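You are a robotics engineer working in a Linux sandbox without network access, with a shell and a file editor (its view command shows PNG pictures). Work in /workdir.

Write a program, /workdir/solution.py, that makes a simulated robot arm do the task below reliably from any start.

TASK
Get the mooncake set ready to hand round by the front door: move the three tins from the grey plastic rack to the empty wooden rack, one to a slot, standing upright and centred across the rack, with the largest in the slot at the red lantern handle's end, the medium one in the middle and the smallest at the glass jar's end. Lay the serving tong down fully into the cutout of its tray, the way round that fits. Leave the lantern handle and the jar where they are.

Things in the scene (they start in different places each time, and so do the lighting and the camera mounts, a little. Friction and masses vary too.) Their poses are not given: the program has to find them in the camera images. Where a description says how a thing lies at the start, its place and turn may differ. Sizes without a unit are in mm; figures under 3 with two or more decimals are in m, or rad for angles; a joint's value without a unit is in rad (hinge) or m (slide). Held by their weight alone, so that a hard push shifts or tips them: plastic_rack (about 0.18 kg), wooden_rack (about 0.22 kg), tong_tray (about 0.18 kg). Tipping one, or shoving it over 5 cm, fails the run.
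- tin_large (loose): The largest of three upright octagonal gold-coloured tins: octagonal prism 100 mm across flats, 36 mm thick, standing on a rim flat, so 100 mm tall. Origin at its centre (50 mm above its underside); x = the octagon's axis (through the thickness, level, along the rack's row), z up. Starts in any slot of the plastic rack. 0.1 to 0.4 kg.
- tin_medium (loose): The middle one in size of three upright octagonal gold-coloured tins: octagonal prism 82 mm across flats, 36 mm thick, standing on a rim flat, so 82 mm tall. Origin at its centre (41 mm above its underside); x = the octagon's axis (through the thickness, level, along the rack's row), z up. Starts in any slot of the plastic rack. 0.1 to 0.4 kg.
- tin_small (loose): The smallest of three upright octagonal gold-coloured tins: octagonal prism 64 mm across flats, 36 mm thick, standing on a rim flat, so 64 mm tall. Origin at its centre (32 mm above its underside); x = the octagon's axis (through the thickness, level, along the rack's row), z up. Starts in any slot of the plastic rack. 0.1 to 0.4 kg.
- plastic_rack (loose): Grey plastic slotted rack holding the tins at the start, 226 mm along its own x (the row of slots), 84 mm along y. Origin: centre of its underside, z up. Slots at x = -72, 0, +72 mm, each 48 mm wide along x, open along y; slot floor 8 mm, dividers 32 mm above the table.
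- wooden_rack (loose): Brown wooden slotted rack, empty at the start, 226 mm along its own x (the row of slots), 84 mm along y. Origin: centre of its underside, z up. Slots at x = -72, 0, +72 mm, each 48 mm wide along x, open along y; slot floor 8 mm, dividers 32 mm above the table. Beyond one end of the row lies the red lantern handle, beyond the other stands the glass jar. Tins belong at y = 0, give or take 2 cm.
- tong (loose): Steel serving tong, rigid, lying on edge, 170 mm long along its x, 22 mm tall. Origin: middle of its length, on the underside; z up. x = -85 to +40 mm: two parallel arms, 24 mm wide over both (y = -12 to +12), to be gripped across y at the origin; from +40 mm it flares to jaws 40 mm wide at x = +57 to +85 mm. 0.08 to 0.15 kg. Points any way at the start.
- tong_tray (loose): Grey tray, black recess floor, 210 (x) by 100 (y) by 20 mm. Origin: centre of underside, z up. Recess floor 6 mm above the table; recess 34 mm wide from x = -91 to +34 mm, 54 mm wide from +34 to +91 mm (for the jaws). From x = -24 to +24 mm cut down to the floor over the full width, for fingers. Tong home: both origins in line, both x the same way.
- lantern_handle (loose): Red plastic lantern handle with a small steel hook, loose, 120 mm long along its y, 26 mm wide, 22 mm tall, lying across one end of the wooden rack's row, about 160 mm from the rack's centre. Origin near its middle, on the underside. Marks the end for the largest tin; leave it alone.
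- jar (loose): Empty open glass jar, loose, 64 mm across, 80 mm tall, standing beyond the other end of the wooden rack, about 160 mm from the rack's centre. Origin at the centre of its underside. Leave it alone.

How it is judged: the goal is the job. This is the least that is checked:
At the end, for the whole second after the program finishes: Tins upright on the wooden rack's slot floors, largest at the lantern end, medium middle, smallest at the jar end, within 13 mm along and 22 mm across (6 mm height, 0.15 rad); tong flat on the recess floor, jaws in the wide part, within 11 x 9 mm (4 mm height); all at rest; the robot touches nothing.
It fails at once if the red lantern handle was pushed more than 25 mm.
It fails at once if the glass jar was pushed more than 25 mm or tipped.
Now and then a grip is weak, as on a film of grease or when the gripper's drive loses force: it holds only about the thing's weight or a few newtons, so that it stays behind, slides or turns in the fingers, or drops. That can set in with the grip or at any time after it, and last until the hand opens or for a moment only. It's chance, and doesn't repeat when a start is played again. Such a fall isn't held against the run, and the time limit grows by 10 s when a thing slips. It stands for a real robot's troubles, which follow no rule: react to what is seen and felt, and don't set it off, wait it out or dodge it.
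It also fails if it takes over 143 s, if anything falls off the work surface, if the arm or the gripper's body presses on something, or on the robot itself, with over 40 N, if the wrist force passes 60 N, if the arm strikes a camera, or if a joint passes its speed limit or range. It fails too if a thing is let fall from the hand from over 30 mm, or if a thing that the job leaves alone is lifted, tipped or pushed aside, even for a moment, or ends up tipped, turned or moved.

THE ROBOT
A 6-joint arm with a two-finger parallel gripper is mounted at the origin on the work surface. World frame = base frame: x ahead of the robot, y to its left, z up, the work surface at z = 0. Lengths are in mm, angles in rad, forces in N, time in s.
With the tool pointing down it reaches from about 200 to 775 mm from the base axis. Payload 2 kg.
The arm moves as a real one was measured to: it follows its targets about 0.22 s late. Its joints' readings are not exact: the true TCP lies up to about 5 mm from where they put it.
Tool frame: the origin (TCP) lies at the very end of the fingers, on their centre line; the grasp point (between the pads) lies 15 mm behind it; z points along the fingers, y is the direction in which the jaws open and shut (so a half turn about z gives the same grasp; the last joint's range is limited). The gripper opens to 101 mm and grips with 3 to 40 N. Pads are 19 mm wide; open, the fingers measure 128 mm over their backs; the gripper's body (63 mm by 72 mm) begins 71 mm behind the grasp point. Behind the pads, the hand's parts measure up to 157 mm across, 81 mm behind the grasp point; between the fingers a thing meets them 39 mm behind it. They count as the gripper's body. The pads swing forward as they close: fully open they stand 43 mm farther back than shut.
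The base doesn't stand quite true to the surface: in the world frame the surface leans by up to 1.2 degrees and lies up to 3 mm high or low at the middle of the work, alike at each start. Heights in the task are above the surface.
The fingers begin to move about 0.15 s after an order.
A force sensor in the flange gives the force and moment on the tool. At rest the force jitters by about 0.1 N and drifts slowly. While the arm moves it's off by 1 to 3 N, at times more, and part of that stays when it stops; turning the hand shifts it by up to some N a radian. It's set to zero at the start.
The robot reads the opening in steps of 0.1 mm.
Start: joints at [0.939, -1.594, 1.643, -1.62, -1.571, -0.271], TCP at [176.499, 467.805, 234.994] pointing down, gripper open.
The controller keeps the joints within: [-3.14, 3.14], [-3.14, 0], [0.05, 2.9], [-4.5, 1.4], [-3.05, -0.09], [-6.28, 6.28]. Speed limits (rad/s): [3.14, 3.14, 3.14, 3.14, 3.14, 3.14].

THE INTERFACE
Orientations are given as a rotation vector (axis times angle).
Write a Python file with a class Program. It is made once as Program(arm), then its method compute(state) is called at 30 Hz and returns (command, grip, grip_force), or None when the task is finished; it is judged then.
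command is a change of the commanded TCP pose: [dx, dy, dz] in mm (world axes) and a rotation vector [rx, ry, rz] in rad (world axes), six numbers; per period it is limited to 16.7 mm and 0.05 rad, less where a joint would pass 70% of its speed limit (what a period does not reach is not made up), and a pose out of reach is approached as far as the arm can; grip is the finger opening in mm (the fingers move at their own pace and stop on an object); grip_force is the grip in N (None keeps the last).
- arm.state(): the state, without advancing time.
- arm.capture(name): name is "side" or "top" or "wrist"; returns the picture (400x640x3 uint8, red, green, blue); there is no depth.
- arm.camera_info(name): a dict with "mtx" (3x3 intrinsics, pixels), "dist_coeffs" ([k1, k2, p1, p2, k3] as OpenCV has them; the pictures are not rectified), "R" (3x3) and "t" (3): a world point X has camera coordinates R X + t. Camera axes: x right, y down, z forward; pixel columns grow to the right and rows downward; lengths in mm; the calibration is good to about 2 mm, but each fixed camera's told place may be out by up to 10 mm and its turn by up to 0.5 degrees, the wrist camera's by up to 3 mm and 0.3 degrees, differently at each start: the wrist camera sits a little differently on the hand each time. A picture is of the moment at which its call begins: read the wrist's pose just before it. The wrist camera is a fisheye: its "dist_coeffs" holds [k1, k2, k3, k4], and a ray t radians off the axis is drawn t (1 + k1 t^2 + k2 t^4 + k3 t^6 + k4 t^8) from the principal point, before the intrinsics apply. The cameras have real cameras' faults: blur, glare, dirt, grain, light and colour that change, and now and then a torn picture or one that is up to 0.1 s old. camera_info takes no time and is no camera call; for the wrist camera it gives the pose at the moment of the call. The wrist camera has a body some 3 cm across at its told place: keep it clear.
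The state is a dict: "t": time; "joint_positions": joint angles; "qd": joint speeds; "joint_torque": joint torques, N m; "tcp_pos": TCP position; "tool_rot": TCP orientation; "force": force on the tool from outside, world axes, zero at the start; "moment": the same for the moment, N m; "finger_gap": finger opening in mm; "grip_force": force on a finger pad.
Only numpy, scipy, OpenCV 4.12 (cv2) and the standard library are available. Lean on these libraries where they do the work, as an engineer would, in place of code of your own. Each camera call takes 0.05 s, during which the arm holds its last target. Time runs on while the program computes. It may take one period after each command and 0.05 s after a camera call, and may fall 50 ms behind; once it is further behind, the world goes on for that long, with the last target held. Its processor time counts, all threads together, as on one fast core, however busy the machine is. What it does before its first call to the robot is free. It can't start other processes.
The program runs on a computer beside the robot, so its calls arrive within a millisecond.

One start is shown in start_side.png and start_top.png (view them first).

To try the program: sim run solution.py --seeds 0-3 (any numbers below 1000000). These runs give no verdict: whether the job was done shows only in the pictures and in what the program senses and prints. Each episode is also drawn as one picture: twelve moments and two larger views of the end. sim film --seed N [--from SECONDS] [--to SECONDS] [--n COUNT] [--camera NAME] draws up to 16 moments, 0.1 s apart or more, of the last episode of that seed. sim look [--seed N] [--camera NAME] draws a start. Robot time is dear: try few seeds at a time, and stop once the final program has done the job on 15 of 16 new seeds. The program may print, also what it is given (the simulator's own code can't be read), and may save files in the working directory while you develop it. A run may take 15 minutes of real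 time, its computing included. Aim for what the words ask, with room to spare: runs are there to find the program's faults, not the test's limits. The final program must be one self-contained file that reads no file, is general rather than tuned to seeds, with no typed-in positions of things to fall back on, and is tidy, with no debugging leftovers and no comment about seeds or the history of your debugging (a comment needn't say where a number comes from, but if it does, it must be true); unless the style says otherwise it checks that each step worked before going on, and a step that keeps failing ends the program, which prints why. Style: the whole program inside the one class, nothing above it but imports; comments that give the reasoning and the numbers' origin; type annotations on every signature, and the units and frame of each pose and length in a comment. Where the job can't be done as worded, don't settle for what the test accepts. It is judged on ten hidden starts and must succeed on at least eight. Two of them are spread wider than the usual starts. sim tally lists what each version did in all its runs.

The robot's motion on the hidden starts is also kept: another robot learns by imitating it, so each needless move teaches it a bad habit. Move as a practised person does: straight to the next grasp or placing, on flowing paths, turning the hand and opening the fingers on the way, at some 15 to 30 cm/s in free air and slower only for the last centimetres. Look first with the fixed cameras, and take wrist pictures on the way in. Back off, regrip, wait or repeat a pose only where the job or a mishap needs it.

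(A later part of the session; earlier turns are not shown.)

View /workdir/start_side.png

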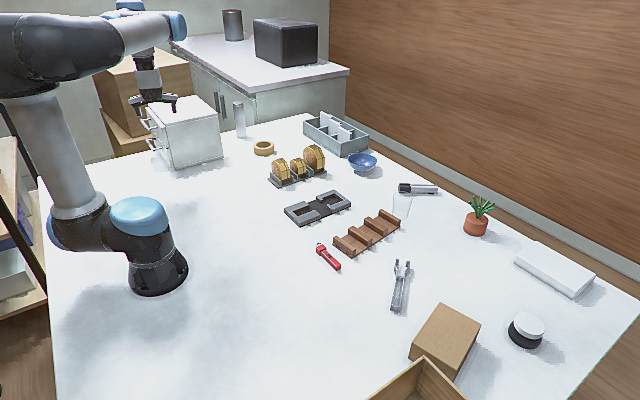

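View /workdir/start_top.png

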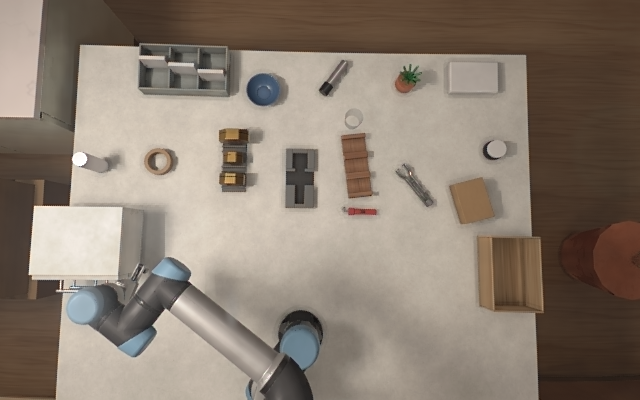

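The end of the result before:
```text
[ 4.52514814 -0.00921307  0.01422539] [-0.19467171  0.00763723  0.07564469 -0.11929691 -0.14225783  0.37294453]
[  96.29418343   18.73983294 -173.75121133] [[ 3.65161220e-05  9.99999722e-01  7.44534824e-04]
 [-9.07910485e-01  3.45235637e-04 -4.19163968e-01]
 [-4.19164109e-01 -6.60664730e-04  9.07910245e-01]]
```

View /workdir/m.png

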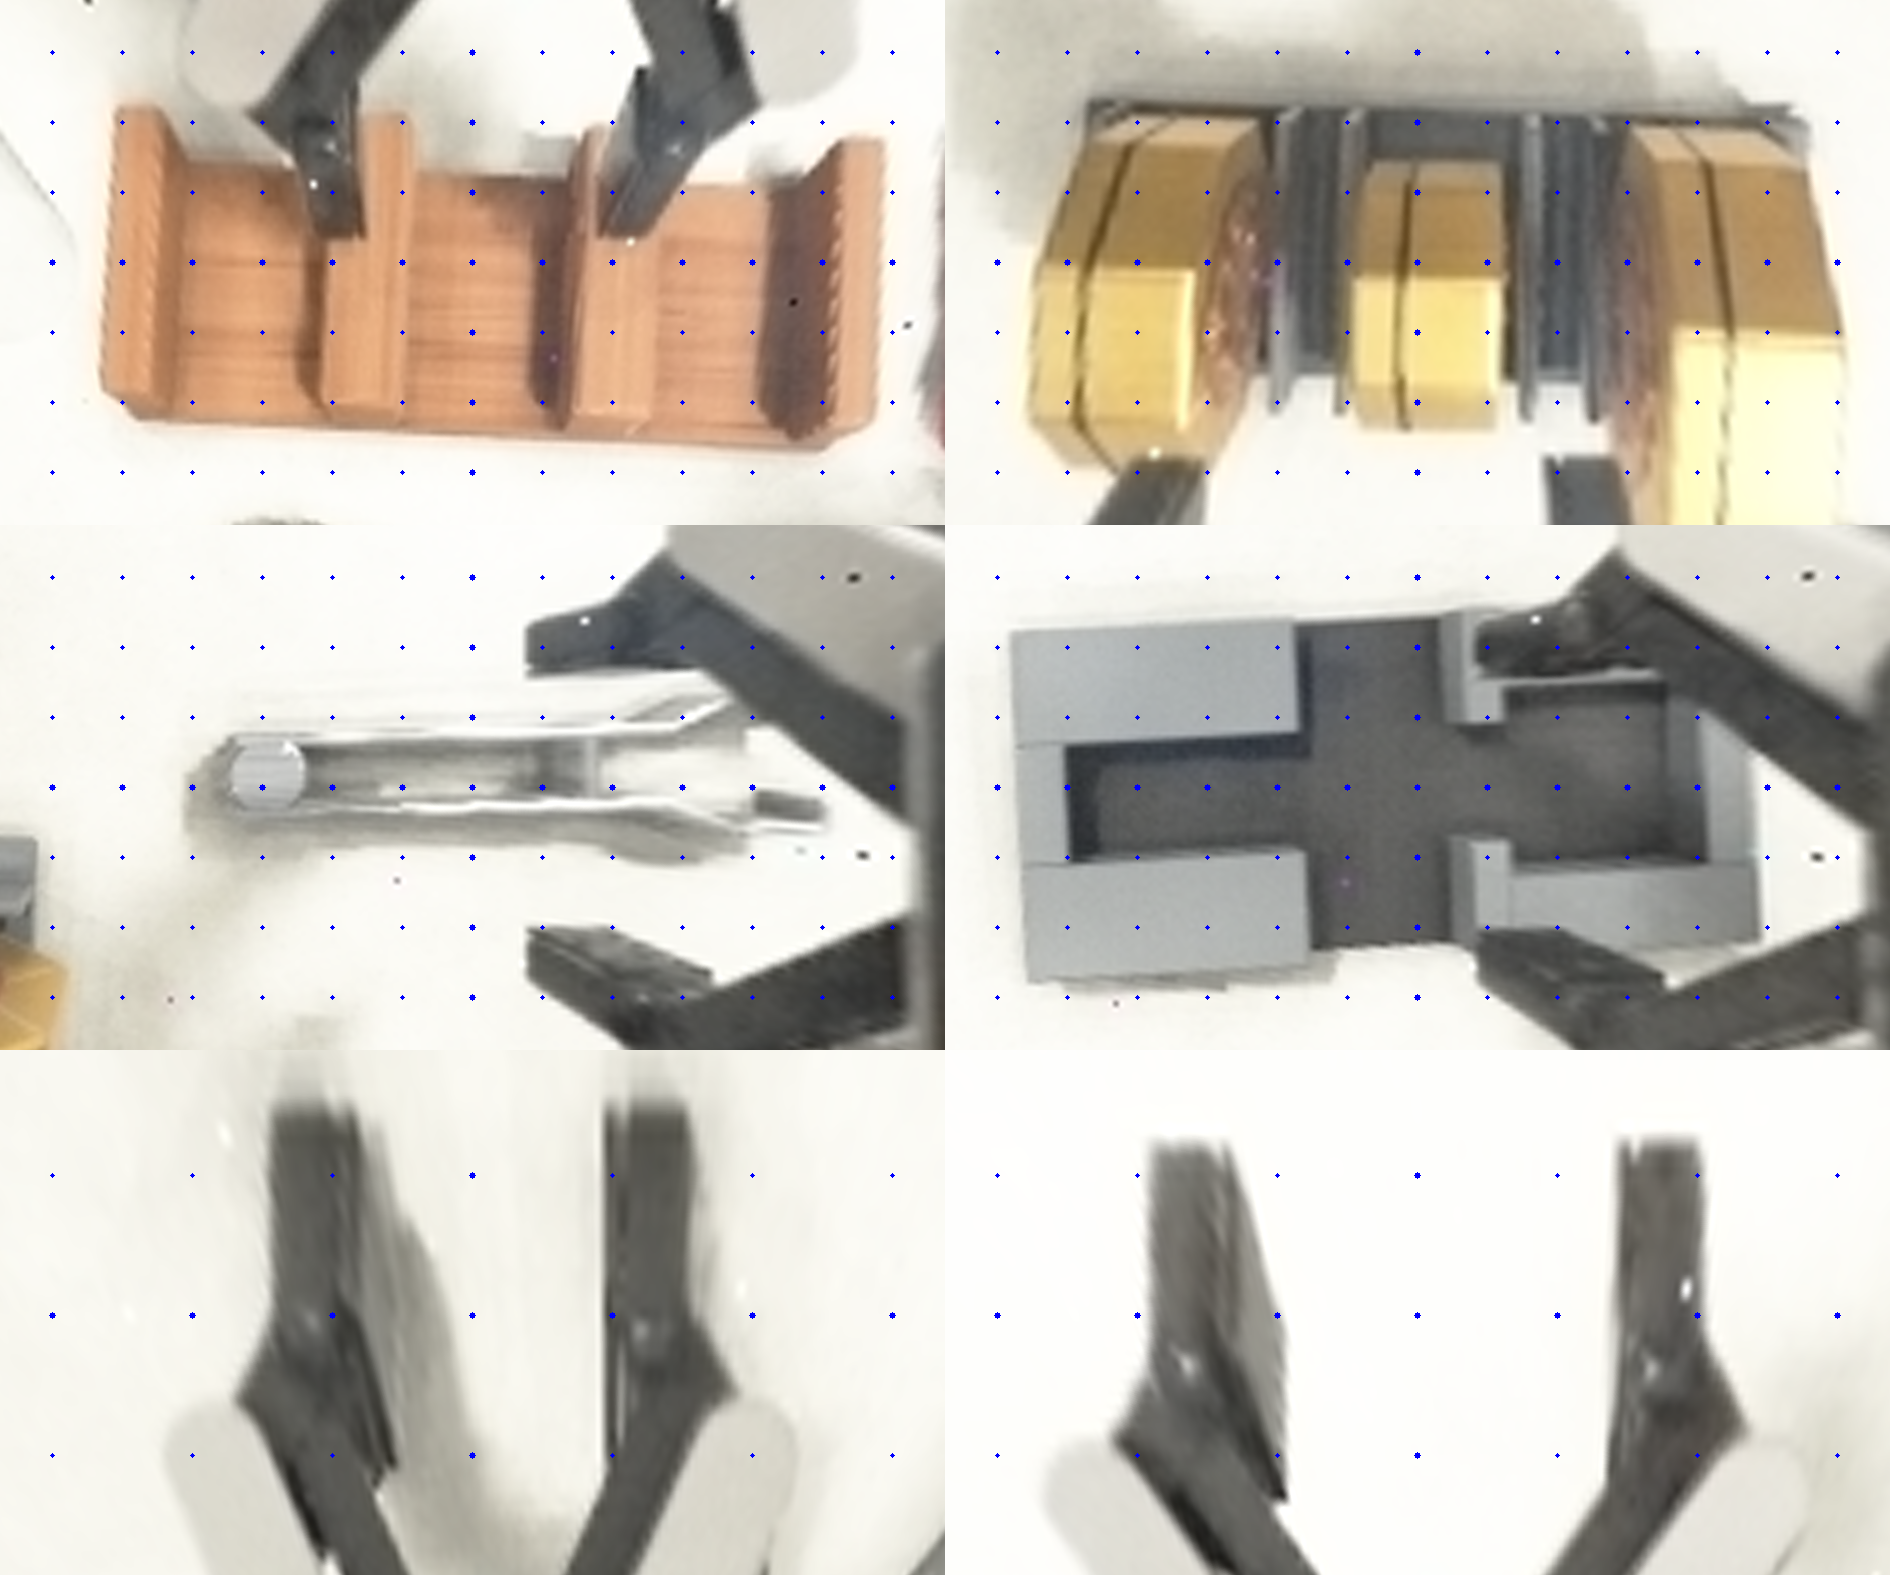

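```bash
cd /workdir; cat > dev/p1.py <<'E'
import itertools
from types import SimpleNamespace
from typing import Any, Callable, Generator, Iterable, Optional, Sequence

import cv2
import numpy as np
from scipy.spatial.transform import Rotation


class Program:
    """Moves three tins to the wooden rack and lays the tong in its tray.

    The fixed cameras find everything roughly; wrist pictures taken on the way in refine each
    pose by fitting the thing's edges; finger gap, wrist force and pictures check each step.

    Lengths are in mm, angles in rad, times in s, forces in N. Unless a comment says otherwise,
    positions and poses (4x4) are in the table frame: the base frame, tilted and raised so that
    the work surface is z = 0. A "stance" of the hand is [x, y, z, yaw, pitch]: the TCP, the
    heading of the tool's x axis, and a swing about the jaws' axis (0 = fingers straight down).
    """

    # The surface in the base frame, from six touches with the shut fingers (0.4 mm residual):
    # height under the base, slope along x, slope along y. It is the same at every start.
    SURFACE = (9.13, -0.0092, 0.0142)

    # From the task's description, mm.
    TINS = {"tin_large": 100.0, "tin_medium": 82.0, "tin_small": 64.0}  # across flats
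    TIN_THICKNESS, TONG_WIDTH = 36.0, 24.0
    SLOTS = (72.0, 0.0, -72.0)  # along a rack's x; I point the wooden rack's x at the lantern
    SLOT_FLOOR, DIVIDER, RECESS_FLOOR, TRAY_TOP = 8.0, 32.0, 6.0, 20.0  # heights

    # Where things are sought: a ring round the base (the arm's reach), ahead of it, mm.
    REACH = (270.0, 790.0)
    MAP_CENTRE, MAP_HALF, MAP_STEP = (520.0, 0.0), (360.0, 660.0), 3.0

    # ------------------------------------------------------------------ geometry

    @staticmethod
    def frame(xyz: Sequence[float], yaw: float = 0.0, pitch: float = 0.0, roll: float = 0.0) -> np.ndarray:
        """Pose at xyz (mm), turned about z, then about its own y, then about its own x."""
        pose = np.eye(4)
        pose[:3, :3] = Rotation.from_euler("ZYX", [yaw, pitch, roll]).as_matrix()
        pose[:3, 3] = xyz
        return pose

    @staticmethod
    def apply(pose: np.ndarray, points: Any) -> np.ndarray:
        """Points (mm) given in the pose's own frame, expressed in the frame the pose is in."""
        return np.asarray(points, float) @ pose[:3, :3].T + pose[:3, 3]

    @staticmethod
    def heading(pose: np.ndarray) -> float:
        return float(np.arctan2(pose[1, 0], pose[0, 0]))

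    @staticmethod
    def wrap(angle: Any, period: float = 2 * np.pi) -> Any:
        return (angle + period / 2) % period - period / 2

    @staticmethod
    def prism(outline: Any, low: float, high: float, along_x: bool = False) -> SimpleNamespace:
        """A convex outline (mm) drawn out along z, or one in (y, z) drawn out along x."""
        ring = np.array(outline, float)
        side = np.roll(ring, -1, 0) - ring
        out = np.c_[side[:, 1], -side[:, 0]] / np.linalg.norm(side, axis=1)[:, None]
        out *= np.sign(out[0] @ (ring[0] - ring.mean(0)))
        n = len(ring)
        normals = np.r_[np.c_[out, np.zeros(n)], [[0, 0, -1], [0, 0, 1]]]
        offsets = np.r_[(out * ring).sum(1), -low, high]
        corners = np.r_[np.c_[ring, np.full(n, low)], np.c_[ring, np.full(n, high)]]
        if along_x:
            normals, corners = np.roll(normals, 1, 1), np.roll(corners, 1, 1)
        edges = []  # two corners and the two faces that meet between them
        for i in range(n):
            j = (i + 1) % n
            edges += [(i, j, i, n), (n + i, n + j, i, n + 1), (j, n + j, i, j)]
        # Planes are repeated up to an octagonal prism's ten, so that all parts stack in one array.
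        planes = np.resize(np.c_[normals, -offsets], (10, 4))
        return SimpleNamespace(corners=corners, planes=planes, edges=edges)

    def box(self, x0: float, x1: float, y0: float, y1: float, z0: float, z1: float) -> SimpleNamespace:
        return self.prism([(x0, y0), (x1, y0), (x1, y1), (x0, y1)], z0, z1)

    @staticmethod
    def solid(parts: list, spacing: float = 6.0) -> SimpleNamespace:
        """A union of prisms, with points every `spacing` mm along its real edges (own frame)."""
        planes = np.array([part.planes for part in parts])
        points, tangents = [], []
        for part in parts:
            for i, j, f, g in part.edges:
                run = part.corners[j] - part.corners[i]
                length = np.linalg.norm(run)
                count = int(round(length / spacing))
                if count == 0:
                    continue
                on_edge = part.corners[i] + np.outer((np.arange(count) + 0.5) / count, run)
                # Of four probes round an edge one or three are inside; two mean a flush seam.
                probes = np.array([a * part.planes[f, :3] + b * part.planes[g, :3]
                                   for a, b in itertools.product((-1, 1), repeat=2)])
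                probes[1:3] -= 0.5 * probes[1:3] * abs(part.planes[f, :3] @ part.planes[g, :3])
                depth = np.einsum("pfk,nqk->nqpf", planes[..., :3], on_edge[:, None] + 0.4 * probes)
                inside = (depth + planes[..., 3] < 0).all(3).any(2).sum(1)
                points.append(on_edge[inside % 2 == 1])
                tangents.append(np.tile(run / length, (len(points[-1]), 1)))
        return SimpleNamespace(planes=planes, points=np.concatenate(points), tangents=np.concatenate(tangents),
                               corners=np.concatenate([part.corners for part in parts]))

    def build_models(self) -> dict:
        """Each thing in its own frame (mm). Sizes the task doesn't give (the plastic rack's fins,
        the tong's hinge, bridge and sheet) were read off wrist pictures."""
        box, floor, top = self.box, self.SLOT_FLOOR, self.DIVIDER
        base = box(-113, 113, -42, 42, 0, floor)
        walls = [(-113, -96), (-48, -24), (24, 48), (96, 113)]
        fins = [(slot + a, slot + a + 3) for slot in self.SLOTS for a in (-27, 24)]
        tray = [box(-105, 105, -50, 50, 0, 6), box(-105, -91, -17, 17, 6, 20), box(91, 105, -27, 27, 6, 20)]
        tong = [self.prism([(-74 + 11 * np.cos(a), 11 * np.sin(a)) for a in np.arange(8) * np.pi / 4], 0, 22),
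                box(16, 20, -10, 10, 4, 18)]
        for s in (-1, 1):
            tray += [box(x0, x1, s * y, s * 50, 6, 20) for x0, x1, y in ((-105, -24, 17), (24, 34, 17), (34, 105, 27))]
            tong += [box(-85, 40, s * 9.5, s * 12, 0, 22), box(57, 85, s * 17.5, s * 20, 0, 22),
                     self.prism([(40, s * 9.5), (57, s * 17.5), (57, s * 20), (40, s * 12)], 0, 22),
                     box(82.5, 85, s * 8, s * 17.5, 0, 22)]
        models = {"wooden_rack": self.solid([base] + [box(a, b, -42, 42, floor, top) for a, b in walls]),
                  "plastic_rack": self.solid([base] + [box(a, b, -42, 42, floor, top) for a, b in fins], 9.0),
                  "tray": self.solid(tray), "tong": self.solid(tong, 4.0)}
        turn = (np.arange(8) + 0.5) * np.pi / 4
        for name, size in self.TINS.items():
            outline = np.c_[np.cos(turn), np.sin(turn)] * size / 2 / np.cos(np.pi / 8)
            models[name] = self.solid([self.prism(outline, -18, 18, along_x=True)], 4.0)
        return models

    @staticmethod
    def setback(gap: float) -> float:
        """How far the fingertips stand behind the TCP at an opening (mm). A 55 mm link gives
        the stated 43 mm when fully open, and agrees with touches at four other openings."""
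        return 55.0 * (0.998 - np.sqrt(1 - (0.058 + gap / 110.0) ** 2))

    def hand_planes(self, gap: float) -> np.ndarray:
        """A generous hull of fingers, links and body (tool frame, mm): what hides things."""
        tip, y = -self.setback(gap), gap / 2
        parts = [self.box(-34, 34, -40, 40, -260, -100), self.box(-20, 20, -36, 36, -100, -82)]
        for s in (-1, 1):
            parts += [self.box(-11.5, 11.5, s * (y - 2), s * (y + 15), tip - 50, tip + 3),
                      self.prism([(s * (y + 31), tip - 45), (s * y, tip - 30), (0, -92), (s * 42, -112)], -16, 16, True)]
        return np.array([part.planes for part in parts])

    # ------------------------------------------------------------------ pictures

    def tool_pose(self, state: dict) -> np.ndarray:
        pose = np.eye(4)
        pose[:3, :3], pose[:3, 3] = Rotation.from_rotvec(state["tool_rot"]).as_matrix(), state["tcp_pos"]
        return self.table_from_base @ pose

    def make_view(self, camera: str, image: np.ndarray, info: dict, state: dict) -> SimpleNamespace:
        """A picture with its camera's pose (`lens`: table -> camera) and the hand's at the time."""
        lens = np.eye(4)
        lens[:3, :3], lens[:3, 3] = info["R"], info["t"]
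        lens = lens @ np.linalg.inv(self.table_from_base)
        tool, fisheye = self.tool_pose(state), camera == "wrist"
        if fisheye:
            lens = lens @ self.frame(-self.mount_error * tool[:3, 1])
        return SimpleNamespace(image=cv2.GaussianBlur(image.astype(np.float32), (0, 0), 0.6), lens=lens,
                               mtx=np.array(info["mtx"], float), dist=np.array(info["dist_coeffs"], float),
                               fisheye=fisheye, tool=tool, gap=state["finger_gap"])

    def project(self, view: SimpleNamespace, points: np.ndarray) -> tuple:
        """Pixels of points (mm), and how each pixel moves per mm that its point moves (n x 2 x 3)."""
        seen, zero = self.apply(view.lens, points).reshape(-1, 1, 3), np.zeros(3)
        seen[..., 2] = np.maximum(seen[..., 2], 1.0)
        if view.fisheye:
            pixels, slopes = cv2.fisheye.projectPoints(seen, zero, zero, view.mtx, view.dist)
            slopes = slopes[:, 11:14]
        else:
            pixels, slopes = cv2.projectPoints(seen, zero, zero, view.mtx, view.dist)
            slopes = slopes[:, 3:6]
        return pixels.reshape(-1, 2), slopes.reshape(-1, 2, 3) @ view.lens[:3, :3]

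    def visible(self, view: SimpleNamespace, points: np.ndarray, scene: dict, hand: bool = True) -> np.ndarray:
        """Which points have a free line of sight past the hand and the things in `scene`."""
        planes = [self.models[name].planes @ np.linalg.inv(pose) for name, pose in scene.items()
                  if np.linalg.norm(pose[:3, 3] - points.mean(0)) < 260]
        if hand:
            planes.append(self.hand_planes(view.gap) @ np.linalg.inv(view.tool))
        planes = np.concatenate(planes).astype(np.float32)
        planes[..., 3] += 0.3  # shrunk, so that a part doesn't hide its own near edges
        start = planes[..., :3] @ points.T.astype(np.float32) + planes[..., 3:]
        rate = (planes @ np.linalg.inv(view.lens)[:, 3].astype(np.float32))[..., None] - start
        cross = -start / np.where(abs(rate) < 1e-6, 1e-6, rate)
        enter = np.where(rate <= -1e-6, cross, 0).max(1)
        leave = np.where(rate > -1e-6, cross, 1).min(1)
        return ~(enter < leave).any(0)

    def edge_profiles(self, view: SimpleNamespace, points: np.ndarray, tangents: np.ndarray,
                      centre: np.ndarray, reach: float) -> Optional[tuple]:
        """Edge strength (0..1) in half-pixel steps across each model edge point, out to `reach` mm,
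        and the pixels the edge moves per mm of shift and per rad of turn about `centre`."""
        pixels, slopes = self.project(view, points)
        along = np.einsum("nij,nj->ni", slopes, tangents)
        scale = np.linalg.norm(slopes, axis=(1, 2)) / np.sqrt(2)
        keep = ((pixels > 8) & (pixels < np.array(view.image.shape[1::-1]) - 8)).all(1)
        keep &= np.linalg.norm(along, axis=1) > 0.35 * scale  # edges seen end-on say nothing
        if keep.sum() < 20:
            return None
        pixels, slopes, along, points = pixels[keep], slopes[keep], along[keep], points[keep]
        along /= np.linalg.norm(along, axis=1)[:, None]
        across = along[:, ::-1] * (1, -1)
        shift = np.einsum("ni,nij->nj", across, slopes)
        half = int(2 * (reach * np.median(scale) + 4))
        line = pixels[:, None] + across[:, None] * (0.5 * np.arange(-half - 1, half + 2))[:, None]
        colour = sum(cv2.remap(view.image, (line + k * along[:, None]).astype(np.float32), None,
                               cv2.INTER_LINEAR, borderMode=cv2.BORDER_REPLICATE) for k in (-1, 0, 1)) / 3
        step = np.linalg.norm(colour[:, 2:] - colour[:, :-2], axis=2)
        step /= np.sqrt(colour[:, 1:-1].mean(2) + 20)  # between absolute and relative contrast
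        # Saturating keeps one strong edge from outvoting several faint ones.
        return step / (step + 2.0), np.c_[shift, np.cross(points - centre, shift)]

    def fit(self, view: SimpleNamespace, group: dict, others: dict, search: Sequence[float],
            slack: Sequence[float], hand: bool = True) -> tuple:
        """Moves the poses in `group` as one body until their edges lie on the picture's.

        `search` (half-widths of a grid search) and `slack` (how freely the fine fit may move)
        are [x, y, z in mm, turns about x, y, z in rad] in the first pose's own axes. Returns the
        motion (4x4, to multiply poses by from the left) and a score: how much stronger the
        picture's edges are on the model's than beside them.
        """
        anchor = next(iter(group.values()))
        points = np.concatenate([self.apply(pose, self.models[name].points) for name, pose in group.items()])
        tangents = np.concatenate([self.models[name].tangents @ pose[:3, :3].T for name, pose in group.items()])
        motion, search, score = np.eye(4), np.array(search, float), 0.0
        for coarse in (True, False):
            origin = motion @ anchor
            moved = self.apply(motion, points)
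            scene = {**others, **{name: motion @ pose for name, pose in group.items()}}
            shown = self.visible(view, moved, scene, hand)
            reach = search[:3].max() + 60 * search[3:].max() if coarse else 2.0
            found = shown.sum() >= 20 and self.edge_profiles(
                view, moved[shown], tangents[shown] @ motion[:3, :3].T, origin[:3, 3], reach)
            if not found:
                return motion, 0.0
            strength, effect = found
            effect = 2 * effect @ np.kron(np.eye(2), origin[:3, :3])  # half-pixels, own axes
            rows, middle = np.arange(len(strength)), strength.shape[1] // 2
            change = np.zeros(6)
            if coarse:
                # Grid steps of about 1.3 pixels, on profiles blurred to match.
                counts = np.ceil(search * np.percentile(abs(effect), 85, axis=0) / 2.6).astype(int)
                grid = np.stack(np.meshgrid(*[np.linspace(-s, s, 2 * n + 1) for s, n in zip(search, counts)]), -1)
                grid, some = grid.reshape(-1, 6), rows[::max(1, len(rows) // 200)]
                index = np.clip(np.rint(grid @ effect[some].T).astype(np.int32) + middle, 0, 2 * middle)
                change = grid[cv2.blur(strength, (3, 1))[some, index].sum(1).argmax()]
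            stiffness = np.diag(1 / np.maximum(slack, 1e-6) ** 2) * 10
            for width in (2.5, 2.0, 1.5, 1.5):
                # Each point is drawn to the strongest edge within a few half-pixels of it.
                offset = np.arange(-middle, middle + 1) - (effect @ change)[:, None]
                pull = strength ** 4 * np.exp(-0.5 * (offset / width) ** 2)
                mass = pull.sum(1) + 1e-9
                weight = mass / (mass + np.median(mass))
                lead = effect.T * weight
                change = change + 1.5 * np.linalg.solve(lead @ effect + stiffness, lead @ ((pull * offset).sum(1) / mass))
            index = np.clip(np.rint(effect @ change).astype(int) + middle, 0, 2 * middle)
            score = float(strength[rows, index].mean() - strength.mean())
            motion = origin @ self.frame(change[:3], *change[:2:-1]) @ np.linalg.inv(anchor)
        return motion, score

    @staticmethod
    def against_table(image: np.ndarray, span: int) -> np.ndarray:
        """Darkness, warmth and redness relative to the white table nearby, which cancels the
        light's level and colour. The table shows through a closing wider (`span` pixels) than
        any thing."""
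        image = image.astype(np.float32) + 4
        table = cv2.morphologyEx(cv2.medianBlur(image, 5), cv2.MORPH_CLOSE, np.ones((span, span), np.uint8))
        red, green, blue = cv2.split(image / cv2.blur(table, (span // 3, span // 3)))
        total = red + green + blue
        return cv2.merge([1 - total / 3, 1.5 * (red - blue) / (total + 0.3), 3 * (red - green) / (total + 0.3)])

    def table_map(self, view: SimpleNamespace) -> np.ndarray:
        """The top picture's features on a level plane 15 mm up; rows run along x, columns along y."""
        axes = [c + np.arange(-h, h + 1, 4 * self.MAP_STEP) for c, h in zip(self.MAP_CENTRE, self.MAP_HALF)]
        x, y = np.meshgrid(*axes, indexing="ij")
        pixels = self.project(view, np.c_[x.ravel(), y.ravel(), np.full(x.size, 15.0)])[0]
        pixels = cv2.warpAffine(pixels.reshape(*x.shape, 2).astype(np.float32), 4.0 * np.eye(2, 3),
                                (4 * x.shape[1] - 3, 4 * x.shape[0] - 3))
        return self.against_table(cv2.remap(view.image, pixels, None, cv2.INTER_LINEAR), 55)

    def template(self, name: str, step: float) -> np.ndarray:
        """A thing from above with a rim of table, `step` mm a pixel, columns along its x. Patches
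        are (x0, x1, y0, y1) in mm with their typical darkness, warmth and redness."""
        black, steel = (0.8, 0, 0), (0.4, 0, 0)
        patches = {
            "wooden_rack": [((-113, 113, -42, 42), (0.5, 0.35, 0.6)), ((147, 173, -52, 52), (0.5, 0.4, 1.1))],
            "plastic_rack": [((-113, 113, -42, 42), (0.7, 0, 0))]
                            + [((x - 18, x + 18, -41, 41), (0.5, 0.45, 0.4)) for x in self.SLOTS],
            "tray": [((-105, 105, -50, 50), (0.58, 0, 0)), ((-91, 34, -17, 17), black),
                     ((34, 91, -27, 27), black), ((-24, 24, -50, 50), black)],
            "tong": [((-85, 45, -12, 12), steel), ((45, 85, -20, 20), steel), ((52, 85, -9, 9), (0.05, 0, 0))],
        }[name]
        nx, ny = [int((max(patch[0][k] for patch in patches) + 18) / step) for k in (1, 3)]
        x, y = np.meshgrid(step * np.arange(-nx, nx + 1), step * np.arange(-ny, ny + 1))
        image = np.zeros((*x.shape, 3))
        for (x0, x1, y0, y1), colour in patches:
            cover = (np.clip(np.minimum(x - x0, x1 - x) / step + 0.5, 0, 1)
                     * np.clip(np.minimum(y - y0, y1 - y) / step + 0.5, 0, 1))[..., None]
            image += cover * (np.array(colour) - image)
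        return image.astype(np.float32)

    def match(self, features: np.ndarray, template: np.ndarray, step: float, centre: Sequence[float],
              half: Sequence[float], yaw: float) -> tuple:
        """Best (correlation, x, y, yaw) of a template at one heading, its middle within `half`
        (mm along x and y) of `centre` and within reach."""
        c, s = np.cos(yaw), np.sin(yaw)
        margin = np.array(template.shape[1::-1]) // 2
        count = (np.abs([[c, s], [s, c]]) @ half / step).astype(int) + margin
        turn = step * np.array([[c, -s], [s, c]])
        corner = np.array(centre) - turn @ count
        to_map = np.c_[turn, corner - self.MAP_CENTRE + self.MAP_HALF][::-1] / self.MAP_STEP
        turned = cv2.warpAffine(features, to_map, tuple(map(int, 2 * count + 1)), flags=cv2.INTER_LINEAR | cv2.WARP_INVERSE_MAP)
        scores = cv2.matchTemplate(turned, template, cv2.TM_CCOEFF_NORMED)
        places = (np.indices(scores.shape)[::-1].reshape(2, -1).T + margin) @ turn.T + corner
        radius = np.hypot(*places.T)
        allowed = (abs(places - centre) <= half).all(1) & (radius > self.REACH[0]) & (radius < self.REACH[1])
        best = (scores.ravel() * allowed).argmax()
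        return float(scores.flat[best] * allowed[best]), *places[best], yaw

    def search_map(self, features: np.ndarray, name: str) -> list:
        """Places and headings where the map looks like the thing: (correlation, pose), best first."""
        blurred, rough, fine = cv2.GaussianBlur(features, (0, 0), 1.2), self.template(name, 8.0), self.template(name, 3.0)
        if name != "wooden_rack":  # near enough alike both ways round for the rough pass
            rough = (rough + rough[:, ::-1]) / 2
        turns = np.arange(0, 2 * np.pi if name == "wooden_rack" else np.pi, np.pi / 18)
        hits = sorted((self.match(blurred, rough, 8.0, self.MAP_CENTRE, np.array(self.MAP_HALF) - 100, a)
                       for a in turns), reverse=True)
        starts, found = [], []
        for hit in hits:
            if len(starts) < (4 if name == "tong" else 1) and all(np.hypot(hit[1] - h[1], hit[2] - h[2]) > 40 for h in starts):
                starts.append(hit)
        for (_, x, y, yaw), flip in itertools.product(starts, (0, np.pi)):
            score, x, y, yaw = max(self.match(features, fine, 3.0, (x, y), (18, 18), yaw + flip + a)
                                   for a in np.linspace(-0.12, 0.12, 7))
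            found.append((score, self.frame((x, y, 0), yaw)))
        return sorted(found, key=lambda hit: -hit[0])

    def blank_out(self, features: np.ndarray, pose: np.ndarray, x0: float, x1: float, half_y: float) -> None:
        """Paints table over a rectangle (mm, in the pose's frame), so that it isn't found twice."""
        corners = self.apply(pose, [(x0, -half_y, 0), (x1, -half_y, 0), (x1, half_y, 0), (x0, half_y, 0)])
        cells = (corners[:, :2] - self.MAP_CENTRE + self.MAP_HALF) / self.MAP_STEP
        cv2.fillConvexPoly(features, np.rint(cells[:, ::-1]).astype(np.int32), (0.05, 0, 0))

    def goldness(self, view: SimpleNamespace) -> np.ndarray:
        """High on the tins, about zero on the table, the grey things and the (redder) wood."""
        features = self.against_table(view.image, 121 if view.fisheye else 61)
        return np.maximum(features[..., 1] - 0.6 * features[..., 2], 0)

    def silhouette_match(self, view: SimpleNamespace, gold: np.ndarray, tins: dict, centre: np.ndarray,
                         half: int, play: int) -> float:
        """Correlation of the tins' outlines with the gold in a window of `half` pixels round
        `centre` (mm), at the best shift of up to `play` pixels."""
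        corner = np.rint(self.project(view, centre[None])[0][0]) - half
        mask = np.zeros((2 * half + 1, 2 * half + 1), np.uint8)
        for name, pose in tins.items():
            pixels = self.project(view, self.apply(pose, self.models[name].corners))[0] - corner
            cv2.fillConvexPoly(mask, cv2.convexHull(np.rint(16 * pixels).astype(np.int32)), 255, cv2.LINE_AA, 4)
        mask = cv2.erode(mask.astype(np.float32), np.ones((2, 2), np.uint8))  # drawing adds a pixel
        window = cv2.getRectSubPix(gold, (2 * (half + play) + 1,) * 2, tuple(corner + half))
        return float(cv2.matchTemplate(window, mask, cv2.TM_CCOEFF_NORMED).max())

    def slot_pose(self, rack: np.ndarray, slot: float, tin: str) -> np.ndarray:
        return rack @ self.frame((slot, 0, self.SLOT_FLOOR + self.TINS[tin] / 2))

    def rank_orders(self, views: list, rack: np.ndarray) -> list:
        """The six ways the tins can stand in the rack, as (correlation, poses), best first."""
        golds, centre = [self.goldness(view) for view in views], self.apply(rack, (0, 0, 50))
        ranked = []
        for slots in itertools.permutations(self.SLOTS):
            tins = {tin: self.slot_pose(rack, slot, tin) for tin, slot in zip(self.TINS, slots)}
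            ranked.append((np.mean([self.silhouette_match(view, gold, tins, centre, 48, 16)
                                    for view, gold in zip(views, golds)]), tins))
        return sorted(ranked, key=lambda order: -order[0])
E
cat > dev/h.py <<'E'
import pickle,glob,cv2,numpy as np,time,sys
cv2.setNumThreads(1)
exec(open('/workdir/dev/p1.py').read())
def mk():
    p=Program.__new__(Program); h,a,b=p.SURFACE
    p.table_from_base=np.linalg.inv(p.frame((0,0,h),0,-a,b)); p.mount_error=0.; p.models=p.build_models(); return p
def draw(p,v,scene,names=None,k=3,crop=(120,30,520,330)):
    im=cv2.resize(np.clip(v.image,0,255).astype('u1')[...,::-1],None,fx=k,fy=k,interpolation=cv2.INTER_CUBIC)
    for n in names or scene:
        P=p.apply(scene[n],p.models[n].points); P=P[p.visible(v,P,scene)]
        if len(P):
            for u in p.project(v,P)[0]: cv2.circle(im,tuple(np.rint((u+.5)*k-.5).astype(int).tolist()),1,(255,0,0) if n[:3]!='tin' else (0,0,255),-1)
    return im[crop[1]*k:crop[3]*k,crop[0]*k:crop[2]*k]
def ps(T): return f'[{T[0,3]:.1f} {T[1,3]:.1f} {T[2,3]:.1f} {np.degrees(np.arctan2(T[1,0],T[0,0])):.1f}]'
E
cat > dev/t1.py <<'E'
from h import *
p=mk(); d=pickle.load(open(sorted(glob.glob('data/v_*'))[0],'rb'))
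V=[(q[0],p.make_view(q[1],q[3],q[2],q[4]),q[4]) for q in d['pics']]
t=time.time();f=p.table_map(V[0][1]); S={}
for n,b in [('wooden_rack',(-118,178,50)),('tray',(-110,110,55)),('plastic_rack',(-120,120,55)),('tong',(0,0,0))]:
    r=p.search_map(f,n); S[n]=r[0][1]; p.blank_out(f,S[n],*b); print(n,[(round(a,2),ps(b)) for a,b in r],time.time()-t)
r=p.rank_orders([V[0][1],V[1][1]],S['plastic_rack']); print([round(a,3) for a,b in r],time.time()-t); S.update(r[0][1])
I=[]
for tag,v,st in V[2:]:
    g={'wood':['wooden_rack'],'tray':['tray'],'tong':['tong'],'tins':['plastic_rack',*p.TINS]}.get(tag[:4])
    if not g: continue
    t=time.time(); M,s=p.fit(v,{n:S[n] for n in g},S,(25,25,0,0,0,.07),(20,20,3,0,0,.1)); t=time.time()-t
    print(tag,ps(v.tool),'->',ps(M@S[g[0]]),f'{s:.3f} {t*1e3:.0f}ms',f"{abs(st['qd']).max():.2f}")
    S2={**S,**{n:M@S[n] for n in g}}
    if len(g)>1 and len(tag)==4:
        for n in g[1:]:
            M,s=p.fit(v,{n:S2[n]},S2,(5,8,0,0,0,.05),(10,10,1,0,0,.1)); S2[n]=M@S2[n]; print('   ',n,ps(np.linalg.inv(S2[g[0]])@S2[n]),round(s,3))
    if len(tag)==4: I.append(draw(p,v,S2,g,crop=(215,100,425,260)))
I.append(I[0])
cv2.imwrite('m.png',np.vstack([np.hstack(I[i*3:i*3+3]) for i in range(4)]))
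E
OMP_NUM_THREADS=1 python3 dev/t1.py
```

View /workdir/m.png

```text
wooden_rack [(0.84, '[581.0 407.8 0.0 -175.4]'), (0.63, '[584.0 408.0 0.0 4.6]')] 0.21599912643432617
tray [(0.84, '[671.4 57.5 0.0 -12.3]'), (0.82, '[671.4 57.5 0.0 167.7]')] 0.3207087516784668
plastic_rack [(0.72, '[509.2 -258.2 0.0 -25.4]'), (0.72, '[509.2 -258.2 0.0 154.6]')] 0.43766236305236816
tong [(0.7, '[447.5 -50.2 0.0 70.0]'), (0.65, '[454.3 -43.2 0.0 -116.9]'), (0.63, '[366.0 544.0 0.0 0.0]'), (0.59, '[460.4 -310.1 0.0 157.7]'), (0.57, '[360.4 541.0 0.0 -173.1]'), (0.56, '[459.2 -312.3 0.0 -26.9]'), (0.5, '[304.4 51.0 0.0 -96.9]'), (0.5, '[304.1 51.0 0.0 87.7]')] 0.5936319828033447
[np.float64(0.914), np.float64(0.861), np.float64(0.833), np.float64(0.785), np.float64(0.748), np.float64(0.745)] 0.6555874347686768
wood_in [180.2 470.2 220.3 69.7] -> [578.7 403.1 -9.1 -175.3] 0.222 13ms 0.15
wood_in [222.2 464.1 216.1 72.7] -> [584.0 404.9 -9.5 -175.0] 0.217 10ms 0.44
wood_in [300.3 452.7 208.4 78.1] -> [584.9 406.0 -7.6 -174.9] 0.212 10ms 0.59
wood_in [396.5 438.4 199.0 84.8] -> [590.5 407.5 -4.4 -174.1] 0.224 12ms 0.57
wood_in [488.2 424.4 189.9 91.1] -> [588.2 405.8 -4.6 -174.2] 0.207 13ms 0.43
wood_in [553.7 414.2 183.1 95.7] -> [574.8 407.0 -3.3 -175.4] 0.208 14ms 0.27
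wood [579.6 410.1 180.4 97.5] -> [574.5 407.3 -2.1 -175.2] 0.207 12ms 0.00
wood_down [579.9 410.1 175.0 97.5] -> [574.4 407.4 -2.3 -175.2] 0.208 13ms 0.23
wood [580.4 409.0 100.8 97.5] -> [574.9 407.1 -2.5 -175.4] 0.215 34ms 0.01
wood_down [580.7 409.0 94.8 97.5] -> [574.7 407.2 -2.4 -175.4] 0.198 19ms 0.21
wood [580.9 408.2 45.7 97.5] -> [575.0 406.9 -2.6 -175.3] 0.176 28ms 0.01
tray_in [581.6 403.5 159.7 98.8] -> [671.4 57.5 0.0 -12.3] 0.000 2ms 0.27
tray_in [593.6 357.8 164.3 107.6] -> [671.4 57.5 0.0 -12.3] 0.000 1ms 0.80
tray_in [615.3 275.8 170.4 123.5] -> [675.3 46.9 -0.4 -9.1] 0.330 5ms 1.11
tray_in [639.9 181.8 177.3 141.7] -> [671.4 48.2 4.5 -9.2] 0.291 9ms 1.07
tray_in [659.9 103.8 183.1 156.8] -> [664.8 55.9 2.8 -10.9] 0.300 13ms 0.71
tray [670.6 61.3 186.2 165.0] -> [663.7 60.8 0.9 -12.0] 0.334 12ms 0.01
tray_down [671.0 61.1 180.8 165.0] -> [663.6 60.8 0.5 -12.0] 0.333 12ms 0.22
tray [671.4 60.1 106.6 165.0] -> [663.3 61.0 0.6 -12.1] 0.327 17ms 0.01
tray_down [671.8 60.0 100.6 165.0] -> [663.2 61.0 0.5 -12.1] 0.325 22ms 0.22
tray [671.9 59.3 51.5 165.0] -> [663.1 61.2 0.7 -12.0] 0.318 15ms 0.01
tong_in [665.9 58.5 165.4 166.9] -> [445.9 -35.5 -7.0 68.6] 0.121 14ms 0.33
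tong_in [629.9 41.3 169.9 -179.9] -> [444.9 -41.3 -10.6 69.7] 0.124 13ms 0.94
tong_in [567.8 11.6 175.6 -157.1] -> [443.4 -46.3 -3.7 72.9] 0.142 13ms 1.26
tong_in [502.3 -19.5 181.2 -133.0] -> [447.6 -35.0 -3.0 70.9] 0.153 13ms 1.12
tong_in [457.7 -40.3 184.9 -116.7] -> [452.6 -30.6 -7.3 69.7] 0.143 13ms 0.54
tong [446.5 -45.5 185.6 -112.5] -> [453.2 -30.3 -6.7 69.8] 0.144 11ms 0.01
tong_down [446.8 -45.7 180.1 -112.5] -> [453.1 -30.1 -6.4 69.4] 0.146 11ms 0.24
tong [447.2 -46.6 106.0 -112.5] -> [452.3 -30.3 -5.3 69.3] 0.154 18ms 0.01
tong_down [447.5 -46.9 99.9 -112.5] -> [452.5 -29.9 -6.8 69.1] 0.168 19ms 0.26
tong [447.6 -47.4 51.0 -112.5] -> [452.9 -29.2 -9.9 68.6] 0.123 20ms 0.01
tins_in [449.7 -55.8 165.6 -112.5] -> [506.8 -261.3 -1.0 -26.5] 0.148 32ms 0.16
tins_in [468.7 -121.1 174.3 -112.5] -> [506.0 -256.8 -3.7 -26.5] 0.154 17ms 0.33
tins_in [493.9 -209.8 184.1 -112.5] -> [506.8 -255.6 -5.2 -26.0] 0.136 17ms 0.36
tins [507.3 -258.9 189.2 -112.5] -> [506.6 -255.2 -4.4 -25.7] 0.138 17ms 0.00
    tin_large [-71.5 2.1 58.8 -0.5] 0.187
    tin_medium [70.9 -0.7 50.1 2.4] 0.187
    tin_small [-0.9 -1.0 41.4 4.0] 0.243
tins_down [507.6 -259.3 183.5 -112.5] -> [506.4 -255.1 -4.6 -25.7] 0.134 16ms 0.23
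tins [507.8 -259.8 134.6 -112.5] -> [506.3 -254.4 -3.7 -26.0] 0.146 21ms 0.01
    tin_large [-72.6 1.0 58.3 2.2] 0.203
    tin_medium [70.7 -0.9 50.4 1.8] 0.212
    tin_small [-0.5 -0.8 41.3 2.2] 0.244
```

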